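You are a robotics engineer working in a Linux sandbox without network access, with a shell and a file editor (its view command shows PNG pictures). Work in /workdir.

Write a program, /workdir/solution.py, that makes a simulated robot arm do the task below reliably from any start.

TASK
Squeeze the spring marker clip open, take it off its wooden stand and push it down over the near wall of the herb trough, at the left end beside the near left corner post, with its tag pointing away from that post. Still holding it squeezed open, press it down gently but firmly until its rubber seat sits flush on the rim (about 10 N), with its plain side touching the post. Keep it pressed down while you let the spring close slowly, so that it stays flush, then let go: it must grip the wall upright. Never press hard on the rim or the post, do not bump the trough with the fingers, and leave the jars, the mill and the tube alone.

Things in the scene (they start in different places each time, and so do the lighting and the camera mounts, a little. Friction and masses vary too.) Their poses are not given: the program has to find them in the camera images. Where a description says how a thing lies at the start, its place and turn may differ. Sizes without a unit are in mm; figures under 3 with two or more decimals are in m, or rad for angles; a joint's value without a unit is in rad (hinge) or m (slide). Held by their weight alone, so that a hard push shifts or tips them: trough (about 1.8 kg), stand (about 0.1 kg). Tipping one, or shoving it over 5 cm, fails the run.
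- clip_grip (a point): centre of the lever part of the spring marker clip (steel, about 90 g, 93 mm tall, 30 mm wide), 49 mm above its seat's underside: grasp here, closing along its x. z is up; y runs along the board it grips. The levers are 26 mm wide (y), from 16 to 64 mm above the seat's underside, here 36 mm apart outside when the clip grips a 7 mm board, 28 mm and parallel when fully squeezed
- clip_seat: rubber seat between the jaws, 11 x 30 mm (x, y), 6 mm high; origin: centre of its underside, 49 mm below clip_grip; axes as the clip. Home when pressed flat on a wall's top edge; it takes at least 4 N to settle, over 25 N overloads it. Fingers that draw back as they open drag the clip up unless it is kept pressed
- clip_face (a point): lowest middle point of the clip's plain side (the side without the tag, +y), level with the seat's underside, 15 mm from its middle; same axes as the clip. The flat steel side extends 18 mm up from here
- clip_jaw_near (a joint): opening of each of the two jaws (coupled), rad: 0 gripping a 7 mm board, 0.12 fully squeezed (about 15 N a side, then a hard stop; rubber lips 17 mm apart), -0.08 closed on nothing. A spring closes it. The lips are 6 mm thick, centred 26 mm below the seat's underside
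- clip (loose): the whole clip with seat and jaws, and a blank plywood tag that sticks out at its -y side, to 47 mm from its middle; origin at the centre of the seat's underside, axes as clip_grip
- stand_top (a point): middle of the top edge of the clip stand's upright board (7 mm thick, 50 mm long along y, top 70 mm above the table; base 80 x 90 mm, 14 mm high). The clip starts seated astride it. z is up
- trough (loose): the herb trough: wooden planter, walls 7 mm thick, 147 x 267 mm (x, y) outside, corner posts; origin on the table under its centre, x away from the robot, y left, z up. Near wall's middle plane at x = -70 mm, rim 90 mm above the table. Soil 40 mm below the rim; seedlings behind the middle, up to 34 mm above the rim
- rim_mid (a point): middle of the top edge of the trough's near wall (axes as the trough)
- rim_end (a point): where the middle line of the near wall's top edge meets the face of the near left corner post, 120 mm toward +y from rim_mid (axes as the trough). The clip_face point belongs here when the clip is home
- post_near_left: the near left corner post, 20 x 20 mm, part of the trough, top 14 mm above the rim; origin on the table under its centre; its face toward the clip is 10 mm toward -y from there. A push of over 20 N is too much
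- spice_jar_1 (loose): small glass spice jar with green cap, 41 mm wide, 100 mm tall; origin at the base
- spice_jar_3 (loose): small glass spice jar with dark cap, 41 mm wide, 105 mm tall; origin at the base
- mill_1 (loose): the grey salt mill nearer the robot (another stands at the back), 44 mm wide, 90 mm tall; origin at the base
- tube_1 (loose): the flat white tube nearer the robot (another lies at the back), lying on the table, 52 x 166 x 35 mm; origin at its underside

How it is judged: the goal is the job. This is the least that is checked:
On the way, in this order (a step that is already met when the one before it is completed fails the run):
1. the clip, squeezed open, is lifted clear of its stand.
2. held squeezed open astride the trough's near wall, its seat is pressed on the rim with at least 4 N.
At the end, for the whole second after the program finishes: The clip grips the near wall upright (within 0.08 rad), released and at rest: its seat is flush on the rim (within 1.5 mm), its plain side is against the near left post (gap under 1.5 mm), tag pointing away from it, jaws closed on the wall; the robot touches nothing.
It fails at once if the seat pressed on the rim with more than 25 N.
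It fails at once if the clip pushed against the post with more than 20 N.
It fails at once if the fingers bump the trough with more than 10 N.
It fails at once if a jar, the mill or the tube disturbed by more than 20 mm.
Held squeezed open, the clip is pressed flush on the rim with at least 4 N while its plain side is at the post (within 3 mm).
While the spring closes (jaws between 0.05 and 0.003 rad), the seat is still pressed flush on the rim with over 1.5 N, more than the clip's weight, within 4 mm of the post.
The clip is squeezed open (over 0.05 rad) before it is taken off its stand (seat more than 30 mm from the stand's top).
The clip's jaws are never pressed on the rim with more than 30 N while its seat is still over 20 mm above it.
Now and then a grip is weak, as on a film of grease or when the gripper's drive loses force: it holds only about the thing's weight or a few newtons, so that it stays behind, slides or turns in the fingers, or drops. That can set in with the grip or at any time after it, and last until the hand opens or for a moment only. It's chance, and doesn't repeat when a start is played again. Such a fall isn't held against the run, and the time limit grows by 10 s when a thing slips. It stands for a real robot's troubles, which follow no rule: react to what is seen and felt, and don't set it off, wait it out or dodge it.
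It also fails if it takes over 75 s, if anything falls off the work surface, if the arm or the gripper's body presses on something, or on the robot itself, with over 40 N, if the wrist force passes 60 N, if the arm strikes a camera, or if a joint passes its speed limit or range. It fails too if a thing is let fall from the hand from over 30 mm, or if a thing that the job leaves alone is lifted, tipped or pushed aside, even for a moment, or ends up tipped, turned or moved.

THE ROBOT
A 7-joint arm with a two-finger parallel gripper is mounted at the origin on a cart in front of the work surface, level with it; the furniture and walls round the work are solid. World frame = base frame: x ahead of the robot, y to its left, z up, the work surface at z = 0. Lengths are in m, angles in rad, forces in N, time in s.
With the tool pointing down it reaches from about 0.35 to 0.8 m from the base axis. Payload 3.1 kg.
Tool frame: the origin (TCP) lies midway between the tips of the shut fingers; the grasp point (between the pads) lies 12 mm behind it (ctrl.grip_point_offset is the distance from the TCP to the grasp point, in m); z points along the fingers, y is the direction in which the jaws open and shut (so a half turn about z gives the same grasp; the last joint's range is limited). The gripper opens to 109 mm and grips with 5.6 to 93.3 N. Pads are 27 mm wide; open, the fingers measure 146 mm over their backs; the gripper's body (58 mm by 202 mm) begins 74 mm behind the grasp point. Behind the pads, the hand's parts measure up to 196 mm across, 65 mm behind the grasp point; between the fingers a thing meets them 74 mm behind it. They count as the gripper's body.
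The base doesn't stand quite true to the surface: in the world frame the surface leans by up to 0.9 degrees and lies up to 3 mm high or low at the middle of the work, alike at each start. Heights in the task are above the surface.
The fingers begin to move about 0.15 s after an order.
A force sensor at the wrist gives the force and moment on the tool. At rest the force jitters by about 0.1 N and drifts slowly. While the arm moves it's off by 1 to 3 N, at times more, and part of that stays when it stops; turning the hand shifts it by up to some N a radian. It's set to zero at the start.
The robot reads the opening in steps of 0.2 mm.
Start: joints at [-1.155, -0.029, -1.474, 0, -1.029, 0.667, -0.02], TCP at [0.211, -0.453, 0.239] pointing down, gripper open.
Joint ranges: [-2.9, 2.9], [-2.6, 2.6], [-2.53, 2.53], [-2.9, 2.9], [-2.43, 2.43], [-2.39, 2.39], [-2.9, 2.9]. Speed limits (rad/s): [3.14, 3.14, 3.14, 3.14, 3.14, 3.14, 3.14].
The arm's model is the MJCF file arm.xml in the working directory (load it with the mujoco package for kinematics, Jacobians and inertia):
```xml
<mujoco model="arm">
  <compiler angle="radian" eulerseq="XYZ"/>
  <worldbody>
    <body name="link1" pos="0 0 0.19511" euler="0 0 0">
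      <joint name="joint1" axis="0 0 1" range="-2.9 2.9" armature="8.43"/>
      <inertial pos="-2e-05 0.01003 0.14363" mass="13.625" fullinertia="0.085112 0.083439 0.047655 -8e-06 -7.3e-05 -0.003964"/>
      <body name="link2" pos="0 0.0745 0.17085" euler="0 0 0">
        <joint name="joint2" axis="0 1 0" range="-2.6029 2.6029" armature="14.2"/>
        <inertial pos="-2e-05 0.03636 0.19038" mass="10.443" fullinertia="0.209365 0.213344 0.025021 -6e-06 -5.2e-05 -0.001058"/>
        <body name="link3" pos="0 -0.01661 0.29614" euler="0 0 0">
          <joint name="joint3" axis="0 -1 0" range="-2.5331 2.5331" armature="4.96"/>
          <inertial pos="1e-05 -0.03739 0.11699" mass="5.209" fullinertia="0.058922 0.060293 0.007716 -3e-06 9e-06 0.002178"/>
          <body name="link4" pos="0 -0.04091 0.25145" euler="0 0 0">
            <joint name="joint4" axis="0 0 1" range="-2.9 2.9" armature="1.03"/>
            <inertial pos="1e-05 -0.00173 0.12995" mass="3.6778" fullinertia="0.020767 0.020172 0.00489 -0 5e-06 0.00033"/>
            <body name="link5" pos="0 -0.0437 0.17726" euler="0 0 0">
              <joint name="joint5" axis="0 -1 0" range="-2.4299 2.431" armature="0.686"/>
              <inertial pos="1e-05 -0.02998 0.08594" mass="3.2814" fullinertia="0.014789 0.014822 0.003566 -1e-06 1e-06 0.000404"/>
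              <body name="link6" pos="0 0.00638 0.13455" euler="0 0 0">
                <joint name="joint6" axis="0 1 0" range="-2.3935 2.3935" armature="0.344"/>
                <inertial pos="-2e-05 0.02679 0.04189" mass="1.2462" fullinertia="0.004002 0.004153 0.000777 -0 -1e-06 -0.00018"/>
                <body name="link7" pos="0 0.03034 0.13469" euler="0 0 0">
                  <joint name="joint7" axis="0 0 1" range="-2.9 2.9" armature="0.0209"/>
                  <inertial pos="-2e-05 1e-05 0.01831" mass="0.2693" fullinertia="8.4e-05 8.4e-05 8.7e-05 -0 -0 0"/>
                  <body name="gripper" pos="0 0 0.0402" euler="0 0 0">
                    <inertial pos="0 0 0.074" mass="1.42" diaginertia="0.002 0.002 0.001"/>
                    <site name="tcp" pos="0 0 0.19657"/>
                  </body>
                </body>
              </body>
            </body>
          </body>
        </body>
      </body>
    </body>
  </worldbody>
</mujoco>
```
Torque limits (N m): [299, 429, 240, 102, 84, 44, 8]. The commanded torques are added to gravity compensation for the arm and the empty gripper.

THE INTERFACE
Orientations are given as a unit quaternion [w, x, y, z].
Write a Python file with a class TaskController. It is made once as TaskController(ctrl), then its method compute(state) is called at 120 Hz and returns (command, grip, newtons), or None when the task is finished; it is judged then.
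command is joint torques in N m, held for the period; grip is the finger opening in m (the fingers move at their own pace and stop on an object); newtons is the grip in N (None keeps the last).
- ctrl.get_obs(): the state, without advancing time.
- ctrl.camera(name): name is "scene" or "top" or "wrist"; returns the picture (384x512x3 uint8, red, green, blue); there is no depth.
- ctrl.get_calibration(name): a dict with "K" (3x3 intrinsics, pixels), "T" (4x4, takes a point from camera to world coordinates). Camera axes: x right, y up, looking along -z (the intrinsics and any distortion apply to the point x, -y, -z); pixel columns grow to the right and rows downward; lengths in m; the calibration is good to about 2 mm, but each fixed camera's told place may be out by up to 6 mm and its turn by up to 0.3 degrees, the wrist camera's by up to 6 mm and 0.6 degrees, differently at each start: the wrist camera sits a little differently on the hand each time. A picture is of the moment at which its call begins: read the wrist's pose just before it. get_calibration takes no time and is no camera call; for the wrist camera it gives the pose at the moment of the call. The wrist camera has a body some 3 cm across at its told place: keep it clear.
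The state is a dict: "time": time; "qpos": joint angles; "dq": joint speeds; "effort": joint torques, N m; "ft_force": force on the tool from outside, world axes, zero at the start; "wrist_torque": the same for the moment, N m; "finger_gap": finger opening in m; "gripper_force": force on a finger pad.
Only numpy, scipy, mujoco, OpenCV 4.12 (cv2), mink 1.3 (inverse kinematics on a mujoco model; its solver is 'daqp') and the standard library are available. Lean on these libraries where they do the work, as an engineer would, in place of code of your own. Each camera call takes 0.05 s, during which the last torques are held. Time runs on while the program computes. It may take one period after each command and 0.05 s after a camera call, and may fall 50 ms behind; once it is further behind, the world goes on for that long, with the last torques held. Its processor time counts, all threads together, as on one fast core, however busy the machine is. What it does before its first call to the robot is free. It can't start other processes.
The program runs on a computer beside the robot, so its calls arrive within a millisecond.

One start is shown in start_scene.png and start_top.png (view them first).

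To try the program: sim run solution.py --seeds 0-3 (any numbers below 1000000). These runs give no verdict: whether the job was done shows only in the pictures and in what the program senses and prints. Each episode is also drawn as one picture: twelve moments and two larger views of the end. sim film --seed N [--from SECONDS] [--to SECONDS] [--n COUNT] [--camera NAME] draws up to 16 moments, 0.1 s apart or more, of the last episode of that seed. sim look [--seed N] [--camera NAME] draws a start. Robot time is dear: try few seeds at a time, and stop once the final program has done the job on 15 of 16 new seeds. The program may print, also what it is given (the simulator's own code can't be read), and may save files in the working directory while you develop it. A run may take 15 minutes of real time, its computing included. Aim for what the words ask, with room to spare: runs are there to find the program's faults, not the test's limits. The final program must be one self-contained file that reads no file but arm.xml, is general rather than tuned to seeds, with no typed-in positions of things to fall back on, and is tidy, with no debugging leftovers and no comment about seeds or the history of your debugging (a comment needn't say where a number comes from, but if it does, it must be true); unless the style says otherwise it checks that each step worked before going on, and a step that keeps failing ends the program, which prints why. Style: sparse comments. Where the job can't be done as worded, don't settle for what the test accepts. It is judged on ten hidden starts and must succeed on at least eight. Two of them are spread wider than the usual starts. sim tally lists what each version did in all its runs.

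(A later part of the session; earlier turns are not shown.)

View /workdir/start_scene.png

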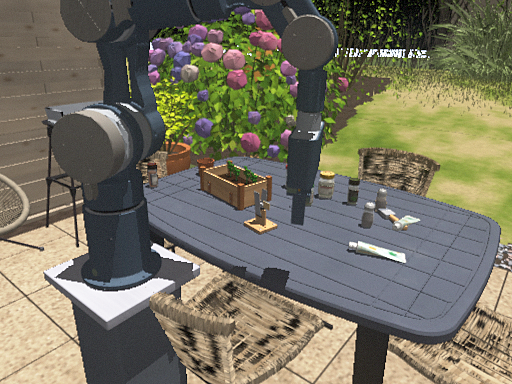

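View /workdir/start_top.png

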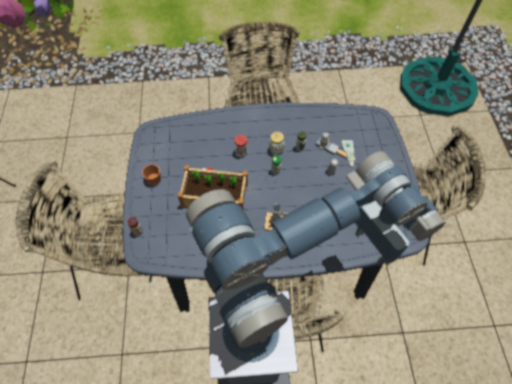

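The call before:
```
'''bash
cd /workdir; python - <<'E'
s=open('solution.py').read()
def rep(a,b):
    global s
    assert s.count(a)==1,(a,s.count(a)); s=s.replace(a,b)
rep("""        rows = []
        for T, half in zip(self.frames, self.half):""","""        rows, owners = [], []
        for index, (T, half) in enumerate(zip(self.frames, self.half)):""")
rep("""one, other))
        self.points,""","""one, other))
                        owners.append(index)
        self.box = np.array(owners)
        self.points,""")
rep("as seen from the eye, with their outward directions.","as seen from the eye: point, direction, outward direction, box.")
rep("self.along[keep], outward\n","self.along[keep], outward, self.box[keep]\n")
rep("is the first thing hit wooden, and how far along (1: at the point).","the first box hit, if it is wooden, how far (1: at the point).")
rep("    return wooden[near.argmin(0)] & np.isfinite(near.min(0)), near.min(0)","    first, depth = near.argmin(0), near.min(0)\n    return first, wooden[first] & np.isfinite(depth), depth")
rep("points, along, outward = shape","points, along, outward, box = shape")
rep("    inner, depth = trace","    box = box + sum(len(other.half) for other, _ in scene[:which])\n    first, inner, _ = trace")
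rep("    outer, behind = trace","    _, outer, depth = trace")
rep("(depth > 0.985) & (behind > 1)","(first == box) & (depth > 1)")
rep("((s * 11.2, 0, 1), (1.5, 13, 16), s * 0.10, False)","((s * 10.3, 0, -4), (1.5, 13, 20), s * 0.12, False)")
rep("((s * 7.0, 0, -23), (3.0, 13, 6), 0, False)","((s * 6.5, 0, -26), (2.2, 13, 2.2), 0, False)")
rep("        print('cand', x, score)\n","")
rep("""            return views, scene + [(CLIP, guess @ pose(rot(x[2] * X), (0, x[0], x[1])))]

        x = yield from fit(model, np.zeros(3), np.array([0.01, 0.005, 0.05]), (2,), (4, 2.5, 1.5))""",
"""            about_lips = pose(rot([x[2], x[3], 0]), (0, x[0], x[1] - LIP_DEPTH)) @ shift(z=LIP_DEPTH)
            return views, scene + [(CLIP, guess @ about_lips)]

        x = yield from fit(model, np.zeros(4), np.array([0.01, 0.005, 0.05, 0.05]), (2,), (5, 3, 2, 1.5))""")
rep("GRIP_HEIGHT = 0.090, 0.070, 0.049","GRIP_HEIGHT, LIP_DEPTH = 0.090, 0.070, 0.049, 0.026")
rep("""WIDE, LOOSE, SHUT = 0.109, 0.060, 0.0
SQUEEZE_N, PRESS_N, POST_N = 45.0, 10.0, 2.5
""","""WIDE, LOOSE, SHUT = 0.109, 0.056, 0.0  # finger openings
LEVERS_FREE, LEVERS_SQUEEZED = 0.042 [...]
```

View /workdir/pics/a.png

```text
seed 4: ran (33.73 s, 0.21 s of it while the program computed)
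  peaks (forces smoothed over 0.04 s; joint_speed as a share of its limit): {'wrist_N': 15.41, 'joint_speed': 0.69}
  printed:
    dev/logs/2162581.pkl
    [   5.292   -0.072   -6.017    0.482   -3.626    4.362   -0.066 -249.314 -579.34    12.518   -1.366   -0.568  602.805   47.437 -290.314  636.078 -252.992 -325.236] [np.float64(0.9834254143646409), np.float64(0.873972602739726)]
    clip [ -0.476   0.911  -8.867 -11.365] 0.8980582524271845 [0.2  0.24 0.25 0.34 0.9  0.36 0.21 0.16 0.11 0.09 0.12 0.13 0.23 0.81 0.24 0.09 0.07 0.05]
     15.6 s  squeezed 0.027250000000000003 0.032651763629563534 [-0.662 -0.188  2.361]
    mark [251. 254. 254. 254. 254. 250. 255. 242. 221. 198. 189. 188. 187. 106.  77.  76.  93. 112. 112. 112. 113. 111. 147. 161. 161. 161. 158. 152. 153.] 198.52123552123552 198
    mark [236. 243. 243. 222. 194. 185. 184. 183. 186. 185. 184. 183. 183.  98.  72.  70.  93. 109. 100.  84.  85. 104. 144. 161. 160. 160. 160. 159. 157.] 198.53571428571428 198
    mark [149. 154. 154. 154. 158. 158. 158. 159. 159. 161. 159. 159. 158.  88.  52.  50.  80. 106.  94.  72.  73.  97. 146. 164. 166. 166. 162. 159. 156.] 198.54216867469881 198
     23.9 s  post [ 0.033 -0.674  4.877] [ 0.37  -2.009  0.458]
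     25.5 s  pressed [ 0.031 -0.657 -0.42 ] [-1.67  -2.636 10.612]
     28.6 s  released [ 0.043 -0.823 -3.861] 9.205088827910643
    clip [ 0.288 -0.744  3.594 -2.262] 0.9239130434782609 [0.92 0.2  0.13 0.1  0.08 0.05 0.02 0.02 0.   0.   0.   0.  ]
     32.4 s  clip seen -0.2 mm from the post, -0.7 mm up, leaning 0.004 rad
     32.4 s  done
seed 4 drawn, picture: /workdir/pics/film_12_4.png
1 run
12.01 [ 177.89 -402.4    44.34] [ 178.73 -401.36   43.02] F [1.94 0.21 0.65] M [ 0.04 -0.02 -0.02] gap 73.9 56.0 0.0
12.11 [ 181.15 -393.21   32.77] [ 181.72 -392.45   31.72] F [ 1.98  1.34 -0.44] M [ 0.11 -0.03 -0.01] gap 58.9 56.0 0.0
12.21 [ 183.67 -386.83   24.55] [ 183.86 -386.06   23.62] F [ 1.61  1.41 -0.5 ] M [ 0.12 -0.03 -0.03] gap 56.2 56.0 0.0
12.31 [ 184.89 -383.92   20.99] [ 184.76 -383.37   20.2 ] F [ 2.02  1.27 -0.38] M [ 0.11 -0.05 -0.01] gap 56.0 56.0 0.0
12.41 [ 185.57 -383.77   20.99] [ 184.84 -383.13   19.9 ] F [1.79 0.7  0.71] M [ 0.03 -0.02 -0.01] gap 56.0 56.0 0.0
12.51 [ 185.68 -383.07   20.41] [ 184.84 -383.13   19.9 ] F [2.11 1.11 0.38] M [ 0.08 -0.03 -0.02] gap 56.0 56.0 0.0
12.61 [ 185.28 -382.98   19.64] [ 184.84 -383.13   19.88] F [-0.21  0.19 -0.33] M [ 0.07 -0.03  0.  ] gap 56.0 56.0 0.0
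12.71 [ 185.46 -383.03   19.12] [ 184.85 -383.14   18.74] F [0.02 0.04 0.73] M [ 0.04 -0.04 -0.03] gap 56.0 56.0 0.0
12.81 [ 184.61 -382.98   15.  ] [ 184.9  -383.18   14.79] F [ 0.37 -0.1   0.6 ] M [ 0.05 -0.03 -0.02] gap 56.0 56.0 0.0
12.91 [ 183.79 -382.98    7.76] [ 184.97 -383.25    7.86] F [-0.33 -0.25  0.24] M [ 0.04  0.02 -0.03] gap 56.0 56.0 0.0
13.01 [ 184.58 -383.17   -0.63] [ 185.07 -383.33   -1.04] F [0.37 0.23 0.59] M [ 0.03 -0.04 -0.02] gap 56.0 56.0 0.0
13.11 [ 184.82 -383.29   -9.76] [ 185.17 -383.41  -10.23] F [ 0.01  0.37 -0.7 ] M [ 0.06 -0.03 -0.01] gap 56.0 56.0 0.0
13.21 [ 185.08 -383.4   -17.48] [ 185.26 -383.49  -17.98] F [ 0.15  0.65 -0.78] M [ 0.07 -0.01 -0.03] gap 56.0 56.0 0.0
13.31 [ 185.38 -383.5   -22.46] [ 185.31 -383.53  -22.97] F [-0.18  0.38 -0.19] M [ 0.07 -0.03 -0.02] gap 56.0 56.0 0.0
13.41 [ 185.43 -383.54  -24.51] [ 185.34 -383.55  -24.93] F [-0.22  0.24 -0.32] M [ 0.05 -0.   -0.03] gap 56.0 56.0 0.0
13.51 [ 185.84 -383.61  -24.56] [ 185.34 -383.55  -25.09] F [-0.03  0.07 -0.04] M [ 0.04 -0.02 -0.04] gap 56.0 44.0 0.0
13.61 [ 185.84 -383.6   -24.9 ] [ 185.34 -383.55  -25.09] F [-0.1   0.21 -0.18] M [ 0.06 -0.01 -0.03] gap 56.0 44.0 0.0
13.71 [ 185.69 -383.59  -25.27] [ 185.34 -383.55  -25.09] F [-0.25  0.43 -0.1 ] M [ 0.06 -0.01 -0.03] gap 48.6 44.0 0.0
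13.81 [ 185.66 -383.55  -25.24] [ 185.34 -383.55  -25.09] F [-0.01  0.15 -0.09] M [ 0.04 -0.01 -0.02] gap 44.5 44.0 0.0
13.91 [ 185.23 -383.54  -25.49] [ 185.34 -383.55  -25.09] F [-0.09 -0.01 -0.1 ] M [ 0.06 -0.01 -0.03] gap 44.0 43.7 0.0
14.01 [ 185.19 -383.53  -25.56] [ 185.4  -383.56  -25.09] F [0.12 0.11 0.18] M [ 0.06 -0.03 -0.04] gap 44.0 42.5 0.0
14.11 [ 185.1  -383.53  -25.78] [ 185.48 -383.57  -25.09] F [ 0.22  0.07 -0.12] M [ 0.06 -0.02 -0.03] gap 43.6 41.3 0.0
14.21 [ 185.02 -383.49  -26.05] [ 185.61 -383.59  -25.09] F [ 0.06 -0.03  0.11] M [ 0.06 -0.03 -0.02] gap 42.5 40.1 0.0
14.31 [ 185.14 -383.52  -26.1 ] [ 185.73 -383.61  -25.09] F [ 0.08  0.1  -0.08] M [ 0.06 -0.04 -0.02] gap 41.4 38.9 0.0
14.41 [ 185.22 -383.53  -26.13] [ 185.82 -383.63  -25.09] F [ 0.31  0.06 -0.07] M [ 0.04 -0.05 -0.02] gap 40.1 37.7 0.0
14.51 [ 185.29 -383.54  -26.1 ] [ 185.85 -383.63  -25.09] F [ 0.18 -0.08  1.  ] M [ 0.05 -0.05 -0.04] gap 39.0 36.5 3.2
14.61 [ 185.35 -383.55  -25.93] [ 185.86 -383.64  -25.03] F [-0.15 -0.02  1.62] M [ 0.06  0.06 -0.04] gap 37.9 35.3 8.1
14.71 [ 185.41 -383.56  -25.72] [ 185.84 -383.63  -24.84] F [-0.75  0.13  2.55] M [ 0.08  0.15 -0.03] gap 36.8 34.1 8.6
14.81 [ 185.46 -383.55  -25.49] [ 185.8  -383.63  -24.51] F [-0.91 -0.09  3.78] M [ 0.09  0.22 -0.02] gap 35.5 32.9 9.1
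14.91 [ 185.45 -383.55  -25.29] [ 185.74 -383.63  -24.05] F [-1.05 -0.07  4.64] M [ 0.09  0.28 -0.01] gap 34.4 31.7 9.7
15.01 [ 185.48 -383.57  -25.06] [ 185.68 -383.62  -23.48] F [-1.32 -0.12  5.64] M [ 0.08  0.34 -0.02] gap 33.1 30.5 10.4
15.11 [ 185.44 -383.57  -24.82] [ 185.63 -383.61  -22.87] F [-1.19 -0.27  5.06] M [ 0.06  0.31 -0.03] gap 32.0 29.3 11.3
15.21 [ 185.42 -383.57  -24.6 ] [ 185.58 -383.6   -22.38] F [-0.49 -0.28  4.06] M [ 0.04  0.17 -0.02] gap 30.7 28.1 12.2
15.31 [ 185.42 -383.56  -24.36] [ 185.53 -383.6   -21.99] F [-0.2  -0.29  2.91] M [ 0.04  0.1  -0.04] gap 29.6 26.9 12.9
15.41 [ 185.38 -383.54  -24.12] [ 185.5  -383.59  -21.68] F [-0.32 -0.42  2.81] M [ 0.04  0.05 -0.03] gap 28.6 25.7 13.8
15.51 [ 185.29 -383.56  -23.97] [ 185.5  -383.58  -21.49] F [-0.45 -0.46  2.64] M [-0.01  0.12 -0.02] gap 27.5 24.5 31.7
15.61 [ 185.24 -383.53  -23.95] [ 185.52 -383.58  -21.56] F [-0.54 -0.36  2.08] M [ 0.01  0.15 -0.03] gap 27.3 23.3 45.0
15.71 [ 185.39 -383.54  -24.07] [ 185.32 -383.54  -23.94] F [-3.23 -0.58 12.96] M [-0.02  0.73 -0.02] gap 27.3 0.0 45.0
15.81 [ 185.4  -383.56  -24.06] [ 185.32 -383.54  -23.94] F [-3.19 -0.43 14.1 ] M [-0.01  0.76 -0.02] gap 27.3 0.0 45.0
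15.96 [ 185.34 -383.56  -24.07] [ 185.32 -383.54  -23.93] F [-2.87 -0.45 12.65] M [-0.04  0.72 -0.03] gap 27.3 0.0 45.0
16.06 [ 185.26 -383.43  -23.7 ] [ 185.29 -383.52  -21.01] F [ 0.82 -0.66 -2.14] M [ 0.04 -0.15 -0.03] gap 27.3 0.0 45.0
16.16 [ 183.73 -383.08  -17.21] [ 185.21 -383.45  -13.94] F [-1.43 -0.12 -1.89] M [ 0.09  0.13 -0.01] gap 27.3 0.0 45.0
16.26 [ 186.7  -383.43   -9.71] [ 185.17 -383.41  -10.05] F [ 1.04 -0.72  1.14] M [ 0.03 -0.16 -0.02] gap 27.3 0.0 45.0
16.36 [ 183.58 -382.97  -12.29] [ 185.17 -383.41   -9.94] F [-1.05 -0.16 -2.5 ] M [ 0.08  0.08 -0.01] gap 27.3 0.0 45.0
16.46 [ 184.47 -383.15  -11.04] [ 185.17 -383.41   -9.94] F [ 0.22 -0.3  -1.12] M [ 0.03 -0.06 -0.03] gap 27.3 0.0 45.0
16.61 [ 185.08 -383.19   -9.91] [ 185.17 -383.41   -9.94] F [ 0.53 -0.34 -1.33] M [ 0.06 -0.01 -0.02] gap 27.3 0.0 45.0
16.71 [ 184.52 -383.09   -9.6 ] [ 185.16 -383.4    -8.63] F [-0.02 -0.31 -2.44] M [ 0.06  0.02 -0.02] gap 27.3 0.0 45.0
16.81 [ 185.63 -383.16   -2.85] [ 185.09 -383.34   -2.21] F [-0.11 -0.13 -1.93] M [ 0.06 -0.05 -0.03] gap 27.3 0.0 45.0
16.91 [ 185.71 -382.96    9.92] [ 184.95 -383.22   10.42] F [ 0.08 -0.4  -1.38] M [ 0.05 -0.03 -0.03] gap 27.3 0.0 45.0
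17.01 [ 185.2  -382.74   26.75] [ 184.76 -383.06   27.7 ] F [ 0.59 -0.12 -1.56] M [ 0.05 -0.   -0.01] gap 27.3 0.0 45.0
17.11 [ 185.08 -382.49   45.54] [ 184.55 -382.89   46.49] F [-0.24 -0.44 -1.09] M [ 0.05 -0.02 -0.02] gap 27.3 0.0 45.0
17.21 [ 184.55 -382.26   62.1 ] [ 184.37 -382.73   63.18] F [ 0.03 -0.06  0.38] M [ 0.06 -0.02 -0.03] gap 27.3 0.0 45.0
17.31 [ 184.11 -382.21   73.7 ] [ 184.24 -382.62   74.83] F [-0.51  0.06  0.38] M [ 0.07  0.   -0.01] gap 27.3 0.0 45.0
17.41 [ 183.8  -382.3    79.34] [ 184.18 -382.57   80.23] F [ 0.34 -0.49 -0.23] M [ 0.06 -0.06 -0.02] gap 27.3 0.0 45.0
17.51 [ 182.89 -382.27   80.07] [ 184.17 -382.56   81.05] F [ 0.11  0.08 -0.95] M [ 0.06 -0.02 -0.03] gap 27.3 0.0 45.0
17.61 [ 183.15 -382.29   80.62] [ 183.88 -381.96   81.04] F [ 0.48 -0.14 -1.36] M [ 0.05 -0.05 -0.02] gap 27.3 0.0 45.0
17.71 [ 182.57 -380.28   82.63] [ 182.25 -378.61   81.04] F [ 0.09 -1.09 -0.64] M [-0.07 -0.01 -0.02] gap 27.3 0.0 45.0
17.81 [ 179.57 -372.43   82.38] [ 178.44 -370.8    81.02] F [ 0.93 -1.24 -0.14] M [-0.02 -0.11 -0.03] gap 27.3 0.0 45.0
17.91 [ 172.79 -359.52   81.71] [ 171.99 -357.55   80.99] F [ 0.09 -0.67 -1.76] M [-0.07 -0.08 -0.02] gap 27.3 0.0 45.0
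18.01 [ 163.94 -340.79   81.68] [ 162.74 -338.56   80.94] F [ 1.23 -1.4  -0.44] M [-0.05 -0.09 -0.03] gap 27.3 0.0 45.0
18.11 [ 152.03 -316.75   81.32] [ 150.82 -314.06   80.88] F [ 1.44 -0.81 -0.7 ] M [-0.04 -0.06 -0.02] gap 27.3 0.0 45.0
18.21 [ 137.98 -287.53   81.09] [ 136.55 -284.76   80.81] F [ 0.35 -1.59 -1.76] M [-0.02 -0.07 -0.03] gap 27.3 0.0 45.0
18.31 [ 121.97 -254.74   80.85] [ 120.46 -251.7    80.74] F [-0.03 -1.78 -2.5 ] M [ 0.01 -0.08 -0.01] gap 27.3 0.0 45.0
18.41 [ 104.76 -219.31   80.67] [ 103.18 -216.22   80.65] F [-0.87 -1.48 -0.19] M [ 0.04 -0.04 -0.02] gap 27.3 0.0 45.0
18.51 [  86.99 -182.92   80.49] [  85.43 -179.77   80.57] F [ 0.65 -0.42 -0.96] M [ 0.04 -0.05 -0.01] gap 27.3 0.0 45.0
18.61 [  69.46 -147.01   80.36] [  67.97 -143.9    80.48] F [-0.35  0.07 -0.79] M [ 0.07 -0.01 -0.03] gap 27.3 0.0 45.0
18.71 [  52.83 -113.04   80.2 ] [  51.52 -110.1    80.4 ] F [ 0.03  0.47 -1.13] M [ 0.12  0.01 -0.04] gap 27.3 0.0 45.0
18.81 [ 37.93 -82.39  80.11] [ 36.74 -79.75  80.33] F [-0.56 -0.26 -2.13] M [ 0.11  0.   -0.03] gap 27.3 0.0 45.0
18.91 [ 25.14 -56.17  80.05] [ 24.19 -53.97  80.27] F [-0.66  0.63 -0.7 ] M [ 0.15  0.01 -0.02] gap 27.3 0.0 45.0
19.01 [ 14.48 -35.53  79.91] [ 14.25 -33.56  80.22] F [-0.41  0.58 -1.4 ] M [ 0.1   0.06 -0.01] gap 27.3 0.0 45.0
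19.11 [  7.57 -20.13  80.59] [  7.1  -18.88  80.19] F [-0.2   0.54 -1.57] M [ 0.15 -0.01 -0.03] gap 27.3 0.0 45.0
19.21 [  2.54 -10.69  80.46] [ 2.67 -9.77 80.16] F [-0.76  0.24 -1.14] M [ 0.12  0.02 -0.01] gap 27.3 0.0 45.0
19.31 [ 0.57 -5.73 80.54] [ 0.56 -5.44 80.15] F [ 0.12  0.23 -1.07] M [ 0.12 -0.02 -0.02] gap 27.3 0.0 45.0
19.41 [-0.02 -4.43 80.34] [ 0.03 -4.36 80.15] F [-0.06 -0.25 -1.  ] M [ 0.04 -0.04 -0.01] gap 27.3 0.0 45.0
19.51 [-0.11 -4.22 80.14] [ 0.02 -4.34 79.63] F [-0.17 -0.44 -0.46] M [ 0.02 -0.03 -0.03] gap 27.3 0.0 45.0
19.61 [ 0.04 -3.93 76.39] [ 0.02 -4.34 74.33] F [-0.06 -0.09  1.05] M [ 0.06 -0.05 -0.03] gap 27.3 0.0 45.0
19.71 [-0.65 -4.44 64.96] [ 0.02 -4.34 64.25] F [-0.42 -0.44 -1.62] M [ 0.03 -0.02 -0.03] gap 27.3 0.0 45.0
19.81 [-0.52 -4.41 54.98] [ 0.02 -4.34 54.67] F [-0.62  0.27 -1.9 ] M [ 0.04 -0.03 -0.02] gap 27.3 0.0 45.0
19.91 [ 0.17 -4.07 51.05] [ 0.02 -4.34 50.39] F [-0.2  -0.08 -1.75] M [ 0.06 -0.05 -0.03] gap 27.3 0.0 45.0
20.01 [ 0.75 -3.76 51.39] [ 0.02 -4.34 50.15] F [ 0.38 -0.07 -0.61] M [ 0.07 -0.07 -0.03] gap 27.3 0.0 45.0
20.11 [ 0.18 -4.08 50.41] [ 0.02 -4.34 50.15] F [-0.16 -0.02 -1.3 ] M [ 0.03 -0.02 -0.  ] gap 27.3 0.0 45.0
20.21 [-0.04 -4.24 49.93] [ 0.02 -4.34 50.15] F [-0.11 -0.01 -1.  ] M [ 0.04 -0.05 -0.01] gap 27.3 0.0 45.0
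20.36 [ 0.13 -4.11 50.04] [ 0.02 -4.34 50.15] F [-0.07 -0.2  -0.88] M [ 0.03 -0.05 -0.04] gap 27.3 0.0 45.0
20.46 [ 0.17 -4.13 49.97] [ 0.02 -4.34 50.15] F [ 0.17  0.11 -1.  ] M [ 0.05 -0.04 -0.03] gap 27.3 0.0 45.0
20.56 [ 0.16 -4.11 50.02] [ 0.02 -4.34 50.15] F [ 0.09  0.04 -0.85] M [ 0.05 -0.04 -0.04] gap 27.3 0.0 45.0
20.66 [ 0.06 -4.2  49.97] [ 0.02 -4.34 50.15] F [-0.07  0.03 -0.89] M [ 0.04 -0.04 -0.05] gap 27.3 0.0 45.0
20.76 [ 0.03 -4.18 49.93] [ 0.02 -4.34 50.08] F [-0.09  0.06 -0.12] M [ 0.04 -0.05 -0.03] gap 27.3 0.0 45.0
20.86 [ 0.2  -4.1  49.82] [ 0.02 -4.34 49.52] F [0.1  0.13 0.23] M [ 0.06 -0.05 -0.02] gap 27.3 0.0 45.0
20.96 [-0.04 -4.25 48.49] [ 0.02 -4.34 48.13] F [-0.29  0.01  0.36] M [ 0.06 -0.04 -0.04] gap 27.3 0.0 45.0
21.06 [-0.67 -4.67 45.87] [ 0.02 -4.34 45.74] F [-0.54 -0.34  0.11] M [ 0.02 -0.01 -0.02] gap 27.3 0.0 45.0
21.16 [-0.37 -4.54 42.55] [ 0.02 -4.34 42.33] F [-0.19 -0.23  0.43] M [ 0.06 -0.06 -0.02] gap 27.3 0.0 45.0
21.26 [-0.22 -4.53 38.34] [ 0.02 -4.34 38.  ] F [-0.42  0.03  0.17] M [ 0.04 -0.04 -0.03] gap 27.3 0.0 45.0
21.36 [-0.14 -4.52 33.32] [ 0.02 -4.34 32.97] F [-0.53  0.15 -0.07] M [ 0.05 -0.02 -0.02] gap 27.3 0.0 45.0
21.46 [ 0.02 -4.54 27.98] [ 0.02 -4.34 27.49] F [0.15 0.12 0.07] M [ 0.07 -0.04 -0.03] gap 27.3 0.0 45.0
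21.56 [ 0.02 -4.54 22.35] [ 0.02 -4.34 21.88] F [-0.66 -0.15  0.34] M [ 0.05 -0.02 -0.03] gap 27.3 0.0 45.0
21.66 [ 0.04 -4.43 16.96] [ 0.02 -4.34 16.46] F [0.03 0.23 0.17] M [ 0.04 -0.04 -0.02] gap 27.3 0.0 45.0
21.76 [-0.   -4.41 11.89] [ 0.02 -4.34 11.52] F [-0.37 -0.52 -0.05] M [ 0.03 -0.04 -0.02] gap 27.3 0.0 45.0
21.86 [-0.07 -4.36  7.64] [ 0.02 -4.34  7.34] F [-0.65  0.03 -0.45] M [ 0.03 -0.03 -0.01] gap 27.3 0.0 45.0
21.96 [ 0.08 -4.29  4.43] [ 0.02 -4.34  4.1 ] F [-0.19 -0.08  0.03] M [ 0.05 -0.03 -0.02] gap 27.3 0.0 45.0
22.06 [ 0.   -4.3   2.11] [ 0.02 -4.34  1.88] F [-0.    0.29 -0.13] M [ 0.06 -0.04 -0.02] gap 27.3 0.0 45.0
22.16 [ 0.06 -4.33  0.73] [ 0.02 -4.34  0.64] F [ 0.1  -0.26 -0.17] M [ 0.04 -0.04 -0.01] gap 27.3 0.0 45.0
22.26 [ 0.09 -4.29  0.31] [ 0.02 -4.34  0.19] F [0.15 0.16 0.11] M [ 0.06 -0.05 -0.02] gap 27.3 0.0 45.0
22.36 [ 0.   -4.28  0.15] [ 0.02 -4.34  0.15] F [0.03 0.07 0.05] M [ 0.05 -0.04 -0.02] gap 27.3 0.0 45.0
22.46 [ 0.04 -4.28  0.13] [ 0.02 -4.34  0.15] F [-0.1   0.06  0.13] M [ 0.04 -0.06 -0.03] gap 27.3 0.0 45.0
22.56 [-0.01 -4.28  0.08] [ 0.02 -4.34  0.15] F [-0.22 -0.04  0.03] M [ 0.06 -0.03 -0.01] gap 27.3 0.0 45.0
22.66 [-0.01 -4.29  0.06] [ 0.02 -4.34  0.15] F [-0.11 -0.04  0.05] M [ 0.05 -0.02 -0.03] gap 27.3 0.0 45.0
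22.76 [ 0.02 -4.26  0.06] [ 0.02 -4.22  0.15] F [-0.18 -0.23  0.03] M [ 0.02 -0.04 -0.03] gap 27.3 0.0 45.0
22.86 [-0.4  -4.   -0.41] [ 0.09 -3.74  0.23] F [-0.25 -0.26 -0.23] M [ 0.05 -0.03 -0.02] gap 27.3 0.0 45.0
22.96 [-0.35 -3.82 -0.69] [ 0.28 -3.3   0.51] F [ 0.42 -0.36 -0.4 ] M [ 0.03 -0.04 -0.02] gap 27.3 0.0 45.0
23.06 [ 0.12 -3.08 -0.28] [ 0.33 -2.84  0.71] F [ 0.21 -0.07  0.2 ] M [ 0.06 -0.06 -0.03] gap 27.3 0.0 45.0
23.16 [ 0.13 -2.64 -0.26] [ 0.29 -2.38  0.83] F [ 0.   -0.34  0.06] M [ 0.05 -0.04 -0.03] gap 27.3 0.0 45.0
23.26 [ 0.21 -2.11 -0.21] [ 0.26 -1.93  0.95] F [-0.01 -0.39  0.25] M [ 0.03 -0.06 -0.03] gap 27.3 0.0 45.0
23.36 [ 0.04 -1.6  -0.06] [ 0.18 -1.49  1.01] F [-0.41 -0.22  0.14] M [ 0.05 -0.01 -0.01] gap 27.3 0.0 45.0
23.46 [ 0.07 -1.27 -0.04] [ 0.16 -1.06  1.05] F [-0.16 -0.59  0.04] M [ 0.02 -0.02 -0.03] gap 27.3 0.0 45.0
23.56 [ 0.1  -0.74  0.05] [ 0.14 -0.63  1.06] F [ 0.1  -0.13 -0.12] M [ 0.04 -0.06 -0.03] gap 27.3 0.0 45.0
23.66 [ 0.06 -0.36  0.03] [ 0.12 -0.2   1.07] F [-0.15 -0.57 -0.17] M [ 0.03 -0.05 -0.01] gap 27.3 0.0 45.0
23.76 [ 0.06 -0.08  0.02] [0.11 0.19 1.08] F [ 0.02 -1.16 -0.09] M [-0.15 -0.09 -0.01] gap 27.3 0.0 45.0
23.86 [ 0.06 -0.    0.03] [0.1  0.49 1.04] F [ 0.39 -2.12  0.44] M [-0.4  -0.18 -0.02] gap 27.3 0.0 45.0
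23.96 [-0.02 -0.03 -0.25] [0.1  0.48 0.44] F [-0.04 -2.23  0.59] M [-0.39 -0.08 -0.03] gap 27.3 0.0 45.0
24.06 [-0.05 -0.02 -0.51] [ 0.14  0.47 -0.16] F [-0.25 -2.12  0.89] M [-0.4  -0.01 -0.03] gap 27.3 0.0 45.0
24.16 [-0.01  0.02 -0.82] [ 0.17  0.45 -0.76] F [-0.06 -2.18  0.89] M [-0.41 -0.04 -0.03] gap 27.3 0.0 45.0
24.26 [-0.06 -0.02 -1.35] [ 0.2   0.45 -1.36] F [-0.11 -1.75  0.55] M [-0.34 -0.07 -0.03] gap 27.3 0.0 45.0
24.36 [-0.05 -0.   -1.87] [ 0.26  0.48 -1.96] F [-0.2  -1.73  0.51] M [-0.36 -0.02 -0.03] gap 27.3 0.0 45.0
24.46 [-0.02 -0.01 -2.57] [ 0.3   0.52 -2.56] F [-0.08 -1.62  0.52] M [-0.35 -0.03 -0.05] gap 27.3 0.0 45.0
24.56 [ 0.01 -0.01 -3.1 ] [ 0.34  0.54 -3.16] F [-0.14 -1.68  0.63] M [-0.39 -0.04 -0.04] gap 27.3 0.0 45.0
24.66 [ 0.03 -0.   -3.81] [ 0.36  0.58 -3.76] F [-0.01 -1.5   0.68] M [-0.35 -0.03 -0.02] gap 27.3 0.0 45.0
24.76 [ 0.04  0.   -4.34] [ 0.38  0.63 -4.36] F [ 0.2  -1.72  0.91] M [-0.43 -0.03 -0.02] gap 27.3 0.0 45.0
24.86 [ 0.04  0.   -4.94] [ 0.39  0.63 -4.96] F [-0.16 -2.23  0.89] M [-0.45 -0.04 -0.03] gap 27.3 0.0 45.0
24.96 [ 0.06  0.05 -5.18] [ 0.4   0.61 -5.56] F [-0.72 -2.4   3.44] M [-0.55  0.11 -0.02] gap 27.3 0.0 45.0
25.06 [ 0.1   0.04 -5.24] [ 0.4   0.55 -6.02] F [-1.41 -2.65  7.81] M [-0.64  0.31 -0.03] gap 27.3 0.0 45.0
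25.16 [ 0.08  0.04 -5.28] [ 0.39  0.47 -6.21] F [-1.45 -2.65  9.17] M [-0.66  0.35 -0.04] gap 27.3 0.0 45.0
25.26 [ 0.1   0.05 -5.26] [ 0.38  0.39 -6.26] F [-1.77 -2.73  9.83] M [-0.69  0.39 -0.03] gap 27.3 0.0 45.0
25.36 [ 0.07  0.05 -5.27] [ 0.38  0.31 -6.26] F [-1.72 -2.71 10.54] M [-0.67  0.37 -0.02] gap 27.3 0.0 45.0
25.46 [ 0.07  0.04 -5.29] [ 0.37  0.22 -6.2 ] F [-1.57 -2.6  10.57] M [-0.67  0.36 -0.03] gap 27.3 0.0 45.0
25.56 [ 0.06  0.07 -5.27] [ 0.37  0.21 -6.11] F [-1.6  -2.7  10.63] M [-0.67  0.38 -0.04] gap 27.3 27.7 45.0
25.66 [ 0.09  0.06 -5.29] [ 0.38  0.2  -6.03] F [-1.73 -2.71 10.69] M [-0.66  0.37 -0.03] gap 27.3 28.2 45.0
25.76 [ 0.1   0.06 -5.35] [ 0.38  0.2  -6.02] F [-1.33 -2.59 10.14] M [-0.63  0.29 -0.02] gap 27.9 28.7 17.6
25.86 [ 0.21  0.13 -5.46] [ 0.35  0.18 -6.21] F [-1.07 -2.31  9.69] M [-0.55  0.23 -0.02] gap 28.6 29.2 14.8
25.96 [ 0.22  0.19 -5.57] [ 0.3   0.12 -6.37] F [-1.01 -2.05  9.92] M [-0.5   0.23 -0.03] gap 29.0 29.7 14.3
26.06 [ 0.21  0.21 -5.68] [ 0.25  0.05 -6.49] F [-1.08 -1.81 10.12] M [-0.45  0.25 -0.03] gap 29.4 30.2 14.1
26.16 [ 0.17  0.22 -5.8 ] [ 0.2  -0.02 -6.54] F [-1.05 -1.55 10.88] M [-0.41  0.23 -0.03] gap 30.1 30.7 13.8
26.26 [ 0.17  0.21 -5.91] [ 0.15 -0.1  -6.57] F [-0.94 -1.64 10.99] M [-0.38  0.23 -0.03] gap 30.5 31.2 13.4
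26.36 [ 0.19  0.21 -5.99] [ 0.11 -0.18 -6.58] F [-1.07 -1.48 10.98] M [-0.34  0.19 -0.03] gap 31.0 31.7 12.9
26.46 [ 0.17  0.25 -6.09] [ 0.07 -0.27 -6.58] F [-0.98 -1.37 11.18] M [-0.3   0.17 -0.04] gap 31.4 32.2 12.5
26.56 [ 0.18  0.25 -6.21] [ 0.03 -0.37 -6.56] F [-0.66 -1.24 11.18] M [-0.25  0.15 -0.05] gap 32.0 32.7 12.0
26.66 [ 0.15  0.26 -6.31] [-0.01 -0.47 -6.56] F [-0.61 -0.87 10.79] M [-0.21  0.13 -0.01] gap 32.5 33.2 11.5
26.76 [ 0.15  0.27 -6.42] [-0.04 -0.57 -6.56] F [-0.68 -0.82 10.95] M [-0.15  0.11 -0.  ] gap 32.9 33.7 11.2
26.86 [ 0.15  0.28 -6.53] [-0.07 -0.68 -6.58] F [-0.51 -0.68 10.67] M [-0.11  0.07 -0.02] gap 33.4 34.2 10.9
26.96 [ 0.11  0.3  -6.66] [-0.1  -0.79 -6.64] F [-0.51 -0.43 10.81] M [-0.08  0.02 -0.04] gap 34.0 34.7 10.7
27.06 [ 0.16  0.29 -6.74] [-0.13 -0.92 -6.73] F [-0.44 -0.22 10.28] M [-0.04 -0.01 -0.01] gap 34.4 35.2 10.4
27.16 [ 0.15  0.3  -6.85] [-0.17 -1.03 -6.83] F [-0.2   0.05 10.47] M [-0.01 -0.05 -0.03] gap 34.9 35.7 10.3
27.26 [ 0.15  0.25 -6.97] [-0.21 -1.14 -6.91] F [-0.18  0.3  10.41] M [ 0.08 -0.05 -0.03] gap 35.5 36.2 10.2
27.36 [ 0.14  0.25 -7.06] [-0.25 -1.25 -7.02] F [-0.02  0.36 10.2 ] M [ 0.1  -0.07 -0.02] gap 36.0 36.7 10.0
27.46 [ 0.11  0.19 -7.18] [-0.29 -1.34 -7.14] F [-0.05  0.64 10.  ] M [ 0.18 -0.06 -0.02] gap 36.4 37.2 9.9
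27.56 [ 0.12  0.17 -7.26] [-0.32 -1.42 -7.28] F [-0.09  0.86  9.99] M [ 0.22 -0.03 -0.02] gap 36.8 37.7 9.8
27.66 [ 0.08  0.15 -7.37] [-0.35 -1.48 -7.41] F [-0.26  0.86 10.25] M [ 0.23 -0.04 -0.03] gap 37.5 38.2 9.2
27.76 [-0.01  0.1  -7.46] [-0.35 -1.54 -7.52] F [-0.68  0.91 10.16] M [ 0.28  0.01 -0.03] gap 37.9 38.7 8.1
27.86 [ 0.02  0.05 -7.56] [-0.34 -1.58 -7.63] F [-0.19  1.08  9.88] M [ 0.28 -0.09 -0.03] gap 38.4 39.2 6.9
27.96 [-0.1   0.01 -7.71] [-0.33 -1.61 -7.8 ] F [-0.52  1.13  9.34] M [ 0.31  0.04 -0.03] gap 38.8 39.7 4.4
28.06 [-0.28 -0.18 -8.18] [-0.23 -1.58 -7.81] F [0.23 1.03 4.09] M [ 0.27 -0.14 -0.04] gap 39.2 40.2 1.7
28.16 [-0.53 -0.55 -8.68] [-0.04 -1.42 -7.81] F [0.67 0.21 1.11] M [ 0.14 -0.23 -0.03] gap 39.7 40.7 0.4
28.26 [-0.6  -0.52 -8.64] [ 0.23 -1.2  -7.81] F [ 0.06 -0.06  0.73] M [ 0.08 -0.09 -0.01] gap 40.1 41.2 0.1
28.36 [-0.46 -0.51 -8.82] [ 0.49 -0.97 -7.81] F [ 0.03 -0.5   0.75] M [ 0.04 -0.04 -0.03] gap 40.8 41.7 0.0
28.46 [-0.17 -0.32 -8.77] [ 0.65 -0.81 -7.81] F [ 0.11 -0.45  0.95] M [ 0.04 -0.06 -0.02] gap 41.2 42.2 0.0
28.56 [-0.05 -0.24 -8.77] [ 0.71 -0.7  -7.81] F [-0.02 -0.46  0.89] M [ 0.03 -0.04 -0.03] gap 41.6 42.7 0.0
28.66 [ 0.05 -0.18 -8.71] [ 0.72 -0.66 -7.81] F [-0.02 -0.47  0.92] M [ 0.02 -0.03 -0.01] gap 42.3 56.0 0.0
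28.76 [ 0.2  -0.08 -8.61] [ 0.72 -0.66 -7.81] F [ 0.09 -0.21  0.54] M [ 0.03 -0.04 -0.02] gap 42.7 56.0 0.0
28.86 [ 0.48 -0.11 -8.14] [ 0.72 -0.66 -7.81] F [-0.02 -0.32  0.9 ] M [ 0.02 -0.04 -0.02] gap 52.3 56.0 0.0
28.96 [ 0.48 -0.4  -8.11] [ 0.72 -0.66 -7.81] F [-0.36 -0.37  0.91] M [ 0.03 -0.02 -0.03] gap 55.6 56.0 0.0
29.06 [ 0.63 -0.47 -7.92] [ 0.72 -0.66 -7.62] F [ 0.06 -0.17  0.6 ] M [ 0.04 -0.04 -0.03] gap 56.0 56.0 0.0
29.16 [ 0.77 -0.53 -5.73] [ 0.72 -0.66 -3.87] F [ 0.02  0.19 -0.88] M [ 0.04 -0.06 -0.03] gap 56.0 56.0 0.0
29.26 [ 1.18 -0.32  4.23] [ 0.72 -0.66  5.95] F [-0.45 -0.96 -0.59] M [ 0.04 -0.03 -0.02] gap 56.0 56.0 0.0
29.36 [ 1.42 -0.25 18.32] [ 0.72 -0.66 19.53] F [ 0.   -0.23  0.69] M [ 0.02 -0.05 -0.02] gap 56.0 56.0 0.0
29.46 [ 0.97 -0.45 31.18] [ 0.72 -0.66 32.3 ] F [-0.05 -0.56  1.63] M [ 0.03 -0.03 -0.01] gap 56.0 56.0 0.0
29.56 [ 0.91 -0.61 39.42] [ 0.72 -0.66 40.16] F [ 0.36 -0.5   1.68] M [ 0.03 -0.08 -0.02] gap 56.0 56.0 0.0
29.66 [ 0.23 -0.97 41.17] [ 0.72 -0.66 42.18] F [-0.08 -0.33  0.57] M [ 0.03 -0.02 -0.02] gap 56.0 56.0 0.0
29.76 [-0.06 -1.22 41.46] [ 0.57 -1.19 42.68] F [ 0.09 -0.05 -0.48] M [ 0.1  -0.07 -0.01] gap 56.0 109.0 0.0
29.86 [ 0.21 -4.08 46.71] [-0.53 -5.13 46.34] F [0.51 0.49 0.71] M [ 0.13 -0.07 -0.03] gap 57.6 109.0 0.0
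29.96 [ -1.35 -11.93  55.12] [ -2.84 -13.38  53.99] F [0.85 0.29 0.89] M [ 0.09 -0.06 -0.03] gap 73.0 109.0 0.0
30.06 [ -4.86 -22.95  64.41] [ -5.84 -24.12  63.96] F [ 0.1  -0.46  0.69] M [ 0.02 -0.04 -0.02] gap 92.7 109.0 0.0
30.16 [ -7.75 -33.34  73.71] [ -8.7  -34.33  73.44] F [-0.47 -0.61  1.58] M [-0.02 -0.02 -0.03] gap 106.6 109.0 0.0
30.26 [-10.23 -40.79  79.57] [-10.63 -41.24  79.85] F [ 0.06 -0.5   1.22] M [-0.04 -0.03 -0.02] gap 108.8 109.0 0.0
30.36 [-11.51 -43.76  81.49] [-11.34 -43.77  82.21] F [-0.29 -0.1   0.67] M [-0.   -0.04 -0.01] gap 109.0 109.0 0.0
30.46 [-11.83 -43.87  81.43] [-11.37 -43.9   82.32] F [0.02 0.46 0.12] M [ 0.07 -0.04 -0.01] gap 109.0 109.0 0.0
30.56 [-11.46 -44.11  82.19] [-11.37 -43.9   82.32] F [0.13 0.17 0.7 ] M [ 0.05 -0.05 -0.03] gap 109.0 109.0 0.0
30.66 [-11.47 -44.12  82.37] [-11.37 -43.9   82.32] F [-0.12  0.24  0.46] M [ 0.03 -0.05 -0.01] gap 109.0 109.0 0.0
30.81 [-11.77 -44.25  82.43] [-11.7  -43.87  82.38] F [1.12 0.   1.16] M [ 0.05 -0.16 -0.03] gap 109.0 109.0 0.0
30.91 [-14.61 -44.45  82.5 ] [-13.96 -43.71  82.8 ] F [ 0.77 -0.41  0.03] M [ 0.   -0.08 -0.02] gap 109.0 109.0 0.0
31.01 [-18.87 -43.59  84.29] [-19.1  -43.33  83.75] F [ 1.03 -0.39  0.3 ] M [ 0.01 -0.04 -0.02] gap 109.0 109.0 0.0
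31.11 [-26.42 -42.73  86.03] [-27.   -42.75  85.2 ] F [ 0.77 -0.08  0.62] M [ 0.03  0.1  -0.01] gap 109.0 109.0 0.0
31.21 [-36.09 -41.91  87.59] [-36.8  -42.03  87.01] F [ 0.27 -0.48  1.31] M [ 0.04  0.25 -0.03] gap 109.0 109.0 0.0
31.31 [-46.33 -41.06  89.2 ] [-47.2  -41.27  88.93] F [-0.12 -0.96  1.98] M [ 0.04  0.39 -0.01] gap 109.0 109.0 0.0
31.41 [-56.05 -40.52  90.44] [-56.77 -40.56  90.69] F [-0.95 -0.44  0.98] M [ 0.04  0.58 -0.02] gap 109.0 109.0 0.0
31.51 [-63.63 -40.22  91.56] [-64.25 -40.01  92.07] F [-1.77 -0.4   1.42] M [ 0.04  0.67 -0.  ] gap 109.0 109.0 0.0
31.61 [-68.34 -40.06  92.35] [-68.89 -39.67  92.93] F [-1.28 -0.11  0.84] M [0.04 0.71 0.  ] gap 109.0 109.0 0.0
31.71 [-70.44 -40.34  92.75] [-70.73 -39.54  93.27] F [-0.91  0.04  1.26] M [ 0.06  0.7  -0.01] gap 109.0 109.0 0.0
31.81 [-70.66 -40.08  92.72] [-70.92 -39.52  93.3 ] F [-0.21 -0.2   0.82] M [ 0.03  0.65 -0.  ] gap 109.0 109.0 0.0
31.91 [-70.98 -39.49  93.11] [-70.92 -39.52  93.3 ] F [-0.39 -0.57  1.06] M [ 0.04  0.68 -0.01] gap 109.0 109.0 0.0
32.01 [-70.99 -39.31  93.39] [-70.92 -39.52  93.3 ] F [-0.28 -0.39  1.09] M [0.04 0.7  0.01] gap 109.0 109.0 0.0
32.16 [-71.06 -39.29  93.45] [-70.92 -39.52  93.3 ] F [-0.58 -0.68  0.85] M [ 0.02  0.7  -0.01] gap 109.0 109.0 0.0
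32.26 [-71.04 -39.24  93.51] [-70.92 -39.52  93.3 ] F [-0.41 -0.53  1.02] M [ 0.03  0.69 -0.01] gap 109.0 109.0 0.0
32.36 [-71.03 -39.21  93.48] [-70.92 -39.52  93.3 ] F [-0.34 -0.35  0.81] M [ 0.03  0.69 -0.01] gap 109.0 109.0 0.0
```

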